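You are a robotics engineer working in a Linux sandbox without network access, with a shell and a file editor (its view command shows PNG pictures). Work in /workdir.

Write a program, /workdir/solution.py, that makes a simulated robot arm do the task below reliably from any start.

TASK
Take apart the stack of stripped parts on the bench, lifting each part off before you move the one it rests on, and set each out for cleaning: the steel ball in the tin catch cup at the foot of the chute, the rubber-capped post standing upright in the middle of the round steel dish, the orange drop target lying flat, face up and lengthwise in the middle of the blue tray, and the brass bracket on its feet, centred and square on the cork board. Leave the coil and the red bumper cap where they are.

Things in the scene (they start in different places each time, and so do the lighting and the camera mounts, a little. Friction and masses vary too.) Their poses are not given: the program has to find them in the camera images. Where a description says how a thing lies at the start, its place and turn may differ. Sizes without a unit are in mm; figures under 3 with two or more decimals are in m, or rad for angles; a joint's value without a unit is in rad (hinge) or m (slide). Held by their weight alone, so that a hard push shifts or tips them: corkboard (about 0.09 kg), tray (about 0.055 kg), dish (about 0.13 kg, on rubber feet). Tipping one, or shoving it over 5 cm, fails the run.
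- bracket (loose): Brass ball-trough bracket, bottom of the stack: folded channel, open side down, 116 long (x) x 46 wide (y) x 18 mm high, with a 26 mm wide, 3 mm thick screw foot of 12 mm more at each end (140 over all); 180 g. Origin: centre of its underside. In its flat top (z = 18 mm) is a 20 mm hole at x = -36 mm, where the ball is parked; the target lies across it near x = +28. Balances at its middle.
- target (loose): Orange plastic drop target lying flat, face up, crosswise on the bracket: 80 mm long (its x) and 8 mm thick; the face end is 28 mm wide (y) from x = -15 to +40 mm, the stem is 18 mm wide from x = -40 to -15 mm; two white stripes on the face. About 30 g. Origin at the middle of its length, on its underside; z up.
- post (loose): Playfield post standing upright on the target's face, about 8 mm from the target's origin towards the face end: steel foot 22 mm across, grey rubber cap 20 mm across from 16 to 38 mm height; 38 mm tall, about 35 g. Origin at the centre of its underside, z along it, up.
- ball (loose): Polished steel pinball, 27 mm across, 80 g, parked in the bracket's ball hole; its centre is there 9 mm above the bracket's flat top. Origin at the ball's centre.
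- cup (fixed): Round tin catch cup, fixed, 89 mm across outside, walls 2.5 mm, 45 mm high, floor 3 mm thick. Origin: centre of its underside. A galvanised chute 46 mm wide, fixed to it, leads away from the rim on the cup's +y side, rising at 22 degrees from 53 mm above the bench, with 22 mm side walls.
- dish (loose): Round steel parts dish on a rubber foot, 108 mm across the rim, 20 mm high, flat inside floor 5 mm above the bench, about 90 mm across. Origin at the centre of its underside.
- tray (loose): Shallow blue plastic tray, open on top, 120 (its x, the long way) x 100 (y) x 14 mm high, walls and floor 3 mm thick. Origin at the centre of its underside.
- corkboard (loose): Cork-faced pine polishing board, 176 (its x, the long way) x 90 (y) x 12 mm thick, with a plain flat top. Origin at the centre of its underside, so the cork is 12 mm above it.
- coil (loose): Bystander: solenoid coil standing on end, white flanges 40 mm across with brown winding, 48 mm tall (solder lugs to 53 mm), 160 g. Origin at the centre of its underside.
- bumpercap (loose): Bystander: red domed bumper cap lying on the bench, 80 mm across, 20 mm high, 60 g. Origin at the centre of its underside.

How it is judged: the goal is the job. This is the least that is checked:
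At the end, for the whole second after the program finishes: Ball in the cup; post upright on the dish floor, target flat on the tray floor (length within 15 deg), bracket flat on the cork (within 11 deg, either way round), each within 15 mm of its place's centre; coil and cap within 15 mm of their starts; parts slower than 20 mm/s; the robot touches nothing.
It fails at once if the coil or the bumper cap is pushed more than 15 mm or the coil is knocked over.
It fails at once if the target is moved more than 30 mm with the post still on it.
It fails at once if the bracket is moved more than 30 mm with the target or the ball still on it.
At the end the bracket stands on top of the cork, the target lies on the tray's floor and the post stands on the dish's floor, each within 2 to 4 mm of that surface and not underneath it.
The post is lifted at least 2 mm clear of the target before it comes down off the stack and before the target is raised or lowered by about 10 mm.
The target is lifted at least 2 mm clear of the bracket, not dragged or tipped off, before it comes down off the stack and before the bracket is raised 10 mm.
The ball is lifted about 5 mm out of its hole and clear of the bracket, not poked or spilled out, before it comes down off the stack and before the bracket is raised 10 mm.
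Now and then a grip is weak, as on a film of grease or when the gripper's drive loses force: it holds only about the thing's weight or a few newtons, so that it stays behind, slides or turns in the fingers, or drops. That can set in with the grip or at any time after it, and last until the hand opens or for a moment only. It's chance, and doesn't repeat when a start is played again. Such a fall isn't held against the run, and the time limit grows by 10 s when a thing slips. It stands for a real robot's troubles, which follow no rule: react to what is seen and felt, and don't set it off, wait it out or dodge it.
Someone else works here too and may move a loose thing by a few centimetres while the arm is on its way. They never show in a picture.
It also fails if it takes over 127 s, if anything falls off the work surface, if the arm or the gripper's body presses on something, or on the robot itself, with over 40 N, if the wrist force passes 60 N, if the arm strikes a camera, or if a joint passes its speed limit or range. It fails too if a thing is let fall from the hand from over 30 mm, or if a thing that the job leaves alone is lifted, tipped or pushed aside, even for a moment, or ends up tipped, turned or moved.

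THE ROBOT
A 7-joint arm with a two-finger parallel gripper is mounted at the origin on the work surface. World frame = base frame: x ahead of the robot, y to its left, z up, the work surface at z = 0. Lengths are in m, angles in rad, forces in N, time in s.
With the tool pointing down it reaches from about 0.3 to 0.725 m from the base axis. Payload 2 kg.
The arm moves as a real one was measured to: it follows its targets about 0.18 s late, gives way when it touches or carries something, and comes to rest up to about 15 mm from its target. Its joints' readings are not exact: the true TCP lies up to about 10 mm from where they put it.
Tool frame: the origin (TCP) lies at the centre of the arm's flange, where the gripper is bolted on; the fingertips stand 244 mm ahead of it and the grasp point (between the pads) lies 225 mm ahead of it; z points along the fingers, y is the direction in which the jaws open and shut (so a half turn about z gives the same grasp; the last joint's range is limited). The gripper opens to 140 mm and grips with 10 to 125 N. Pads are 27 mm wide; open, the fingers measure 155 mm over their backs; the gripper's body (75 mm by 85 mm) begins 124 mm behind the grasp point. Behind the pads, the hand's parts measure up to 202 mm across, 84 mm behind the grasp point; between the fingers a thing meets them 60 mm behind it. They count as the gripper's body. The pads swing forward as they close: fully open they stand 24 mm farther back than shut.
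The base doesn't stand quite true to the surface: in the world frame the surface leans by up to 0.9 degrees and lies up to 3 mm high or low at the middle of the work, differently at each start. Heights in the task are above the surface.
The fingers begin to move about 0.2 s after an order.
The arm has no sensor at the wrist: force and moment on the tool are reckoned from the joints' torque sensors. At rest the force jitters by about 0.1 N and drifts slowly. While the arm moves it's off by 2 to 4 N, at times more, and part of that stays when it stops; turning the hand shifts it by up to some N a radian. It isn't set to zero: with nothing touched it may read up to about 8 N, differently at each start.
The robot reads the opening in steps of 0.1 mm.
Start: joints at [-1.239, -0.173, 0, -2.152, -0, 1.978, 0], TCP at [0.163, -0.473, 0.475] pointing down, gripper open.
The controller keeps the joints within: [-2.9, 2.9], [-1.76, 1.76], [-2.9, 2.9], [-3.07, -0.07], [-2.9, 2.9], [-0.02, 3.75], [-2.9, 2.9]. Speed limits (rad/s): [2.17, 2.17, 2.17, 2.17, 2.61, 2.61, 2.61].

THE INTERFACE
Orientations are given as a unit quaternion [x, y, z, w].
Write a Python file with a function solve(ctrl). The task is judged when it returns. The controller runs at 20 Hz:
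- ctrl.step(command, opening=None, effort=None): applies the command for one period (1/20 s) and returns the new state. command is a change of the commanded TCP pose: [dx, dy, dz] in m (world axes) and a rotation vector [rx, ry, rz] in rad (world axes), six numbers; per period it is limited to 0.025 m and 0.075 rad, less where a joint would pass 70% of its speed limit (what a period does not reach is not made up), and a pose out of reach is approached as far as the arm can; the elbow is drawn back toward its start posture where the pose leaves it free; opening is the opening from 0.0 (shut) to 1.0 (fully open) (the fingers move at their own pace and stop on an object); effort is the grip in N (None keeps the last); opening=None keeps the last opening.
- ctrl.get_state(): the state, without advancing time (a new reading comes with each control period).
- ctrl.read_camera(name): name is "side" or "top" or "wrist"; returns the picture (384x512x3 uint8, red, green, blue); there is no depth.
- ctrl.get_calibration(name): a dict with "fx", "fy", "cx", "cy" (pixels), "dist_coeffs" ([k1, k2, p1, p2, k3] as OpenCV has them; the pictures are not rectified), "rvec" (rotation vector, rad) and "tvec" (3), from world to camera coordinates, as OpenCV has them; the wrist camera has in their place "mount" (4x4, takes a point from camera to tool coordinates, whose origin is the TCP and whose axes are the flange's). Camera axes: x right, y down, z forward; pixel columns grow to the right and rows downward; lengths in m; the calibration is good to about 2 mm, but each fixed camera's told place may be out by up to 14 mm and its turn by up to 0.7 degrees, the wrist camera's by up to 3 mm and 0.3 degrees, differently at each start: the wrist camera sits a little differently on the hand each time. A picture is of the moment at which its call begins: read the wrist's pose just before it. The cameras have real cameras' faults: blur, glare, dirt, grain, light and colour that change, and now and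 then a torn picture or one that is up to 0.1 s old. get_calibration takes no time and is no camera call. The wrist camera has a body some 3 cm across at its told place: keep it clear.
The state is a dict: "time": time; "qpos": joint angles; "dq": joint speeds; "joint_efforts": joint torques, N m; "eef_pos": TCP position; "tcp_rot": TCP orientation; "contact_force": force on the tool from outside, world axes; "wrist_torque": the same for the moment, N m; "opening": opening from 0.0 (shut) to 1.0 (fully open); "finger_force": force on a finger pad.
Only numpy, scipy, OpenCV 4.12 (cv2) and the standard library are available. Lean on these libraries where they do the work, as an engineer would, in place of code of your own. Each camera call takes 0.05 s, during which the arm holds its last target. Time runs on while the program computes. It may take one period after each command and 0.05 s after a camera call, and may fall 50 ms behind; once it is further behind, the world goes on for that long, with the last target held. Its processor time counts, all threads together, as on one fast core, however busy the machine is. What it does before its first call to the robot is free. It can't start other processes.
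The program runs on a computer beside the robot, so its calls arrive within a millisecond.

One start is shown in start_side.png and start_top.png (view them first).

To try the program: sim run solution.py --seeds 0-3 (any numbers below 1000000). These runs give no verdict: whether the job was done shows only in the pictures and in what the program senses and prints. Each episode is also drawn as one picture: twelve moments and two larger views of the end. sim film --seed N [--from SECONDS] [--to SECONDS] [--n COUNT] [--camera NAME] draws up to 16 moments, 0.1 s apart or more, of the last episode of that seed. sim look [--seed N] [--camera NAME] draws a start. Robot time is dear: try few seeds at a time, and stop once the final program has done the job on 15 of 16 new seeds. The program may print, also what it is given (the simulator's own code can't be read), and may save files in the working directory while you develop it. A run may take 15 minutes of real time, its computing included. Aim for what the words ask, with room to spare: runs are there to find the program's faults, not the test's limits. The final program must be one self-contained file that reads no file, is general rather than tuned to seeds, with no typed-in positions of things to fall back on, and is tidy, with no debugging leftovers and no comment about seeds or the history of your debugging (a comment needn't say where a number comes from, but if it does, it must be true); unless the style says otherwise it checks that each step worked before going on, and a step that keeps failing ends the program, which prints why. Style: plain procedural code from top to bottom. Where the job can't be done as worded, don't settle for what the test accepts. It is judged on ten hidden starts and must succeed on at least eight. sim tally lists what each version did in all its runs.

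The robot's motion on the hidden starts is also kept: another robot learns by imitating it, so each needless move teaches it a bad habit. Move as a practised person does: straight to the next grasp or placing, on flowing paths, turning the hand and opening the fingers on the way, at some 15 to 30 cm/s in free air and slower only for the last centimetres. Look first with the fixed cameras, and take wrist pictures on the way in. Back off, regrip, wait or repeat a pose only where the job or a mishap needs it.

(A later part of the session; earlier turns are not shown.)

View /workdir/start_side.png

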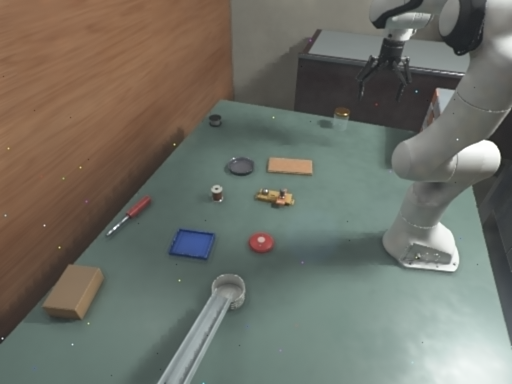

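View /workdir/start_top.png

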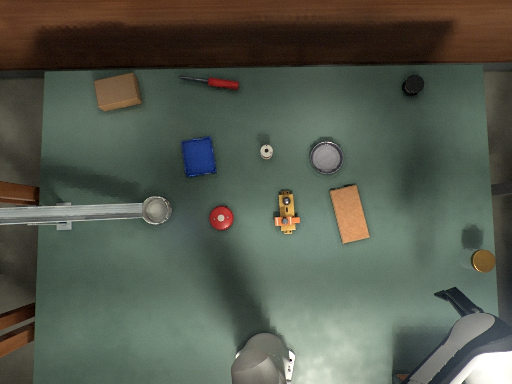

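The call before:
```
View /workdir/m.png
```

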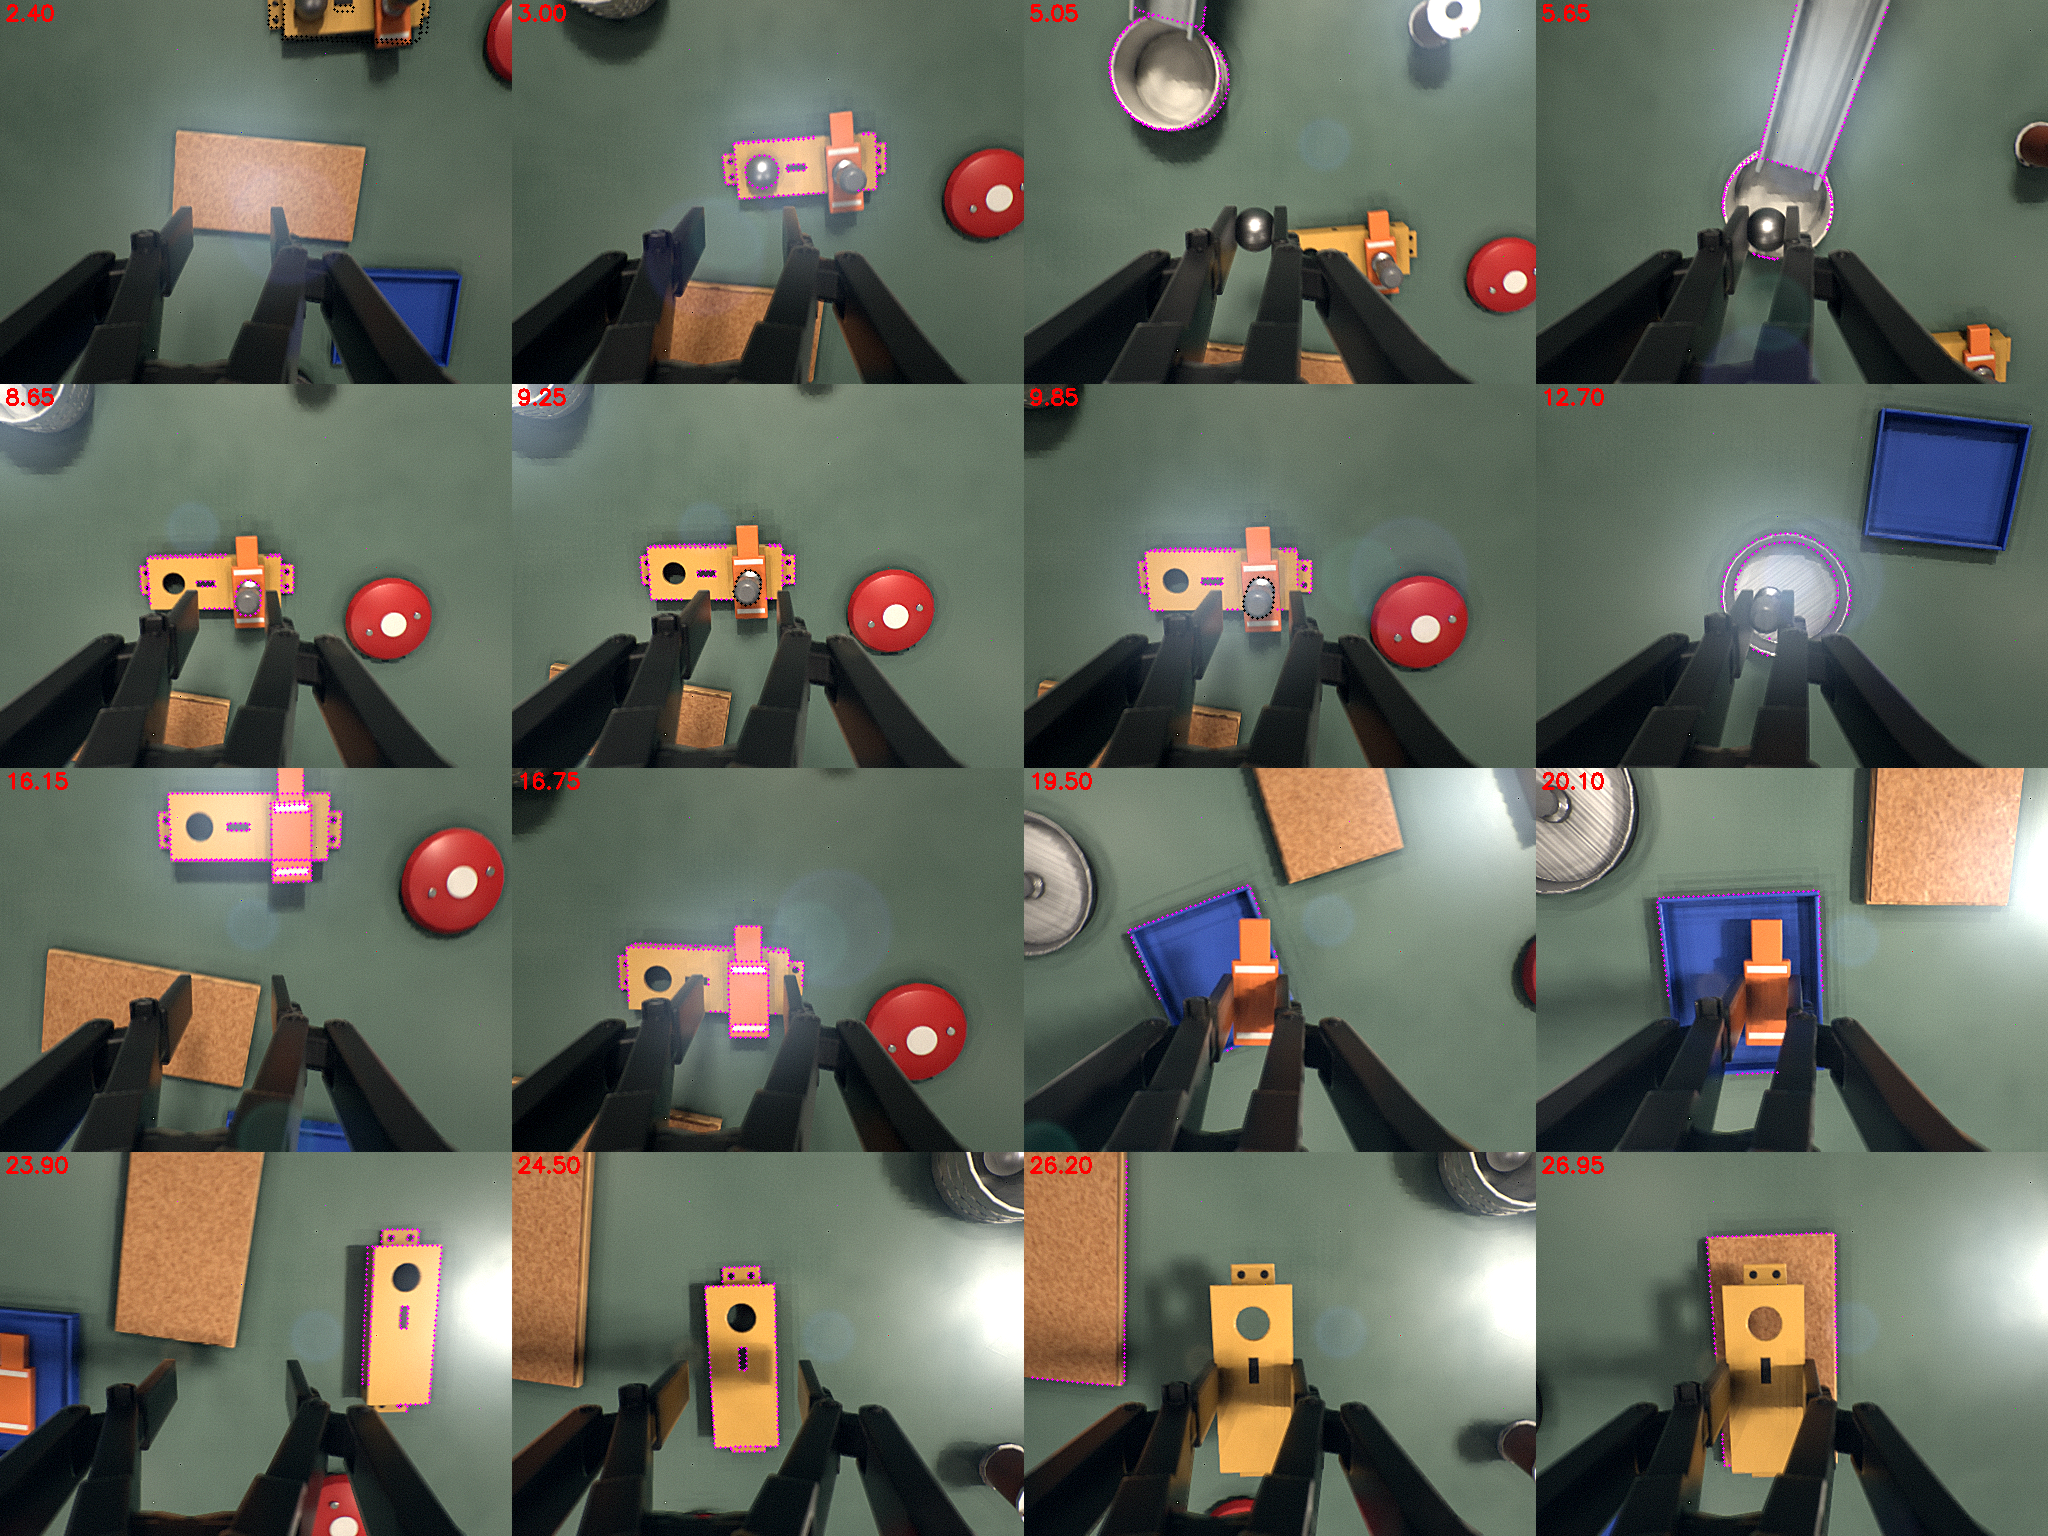

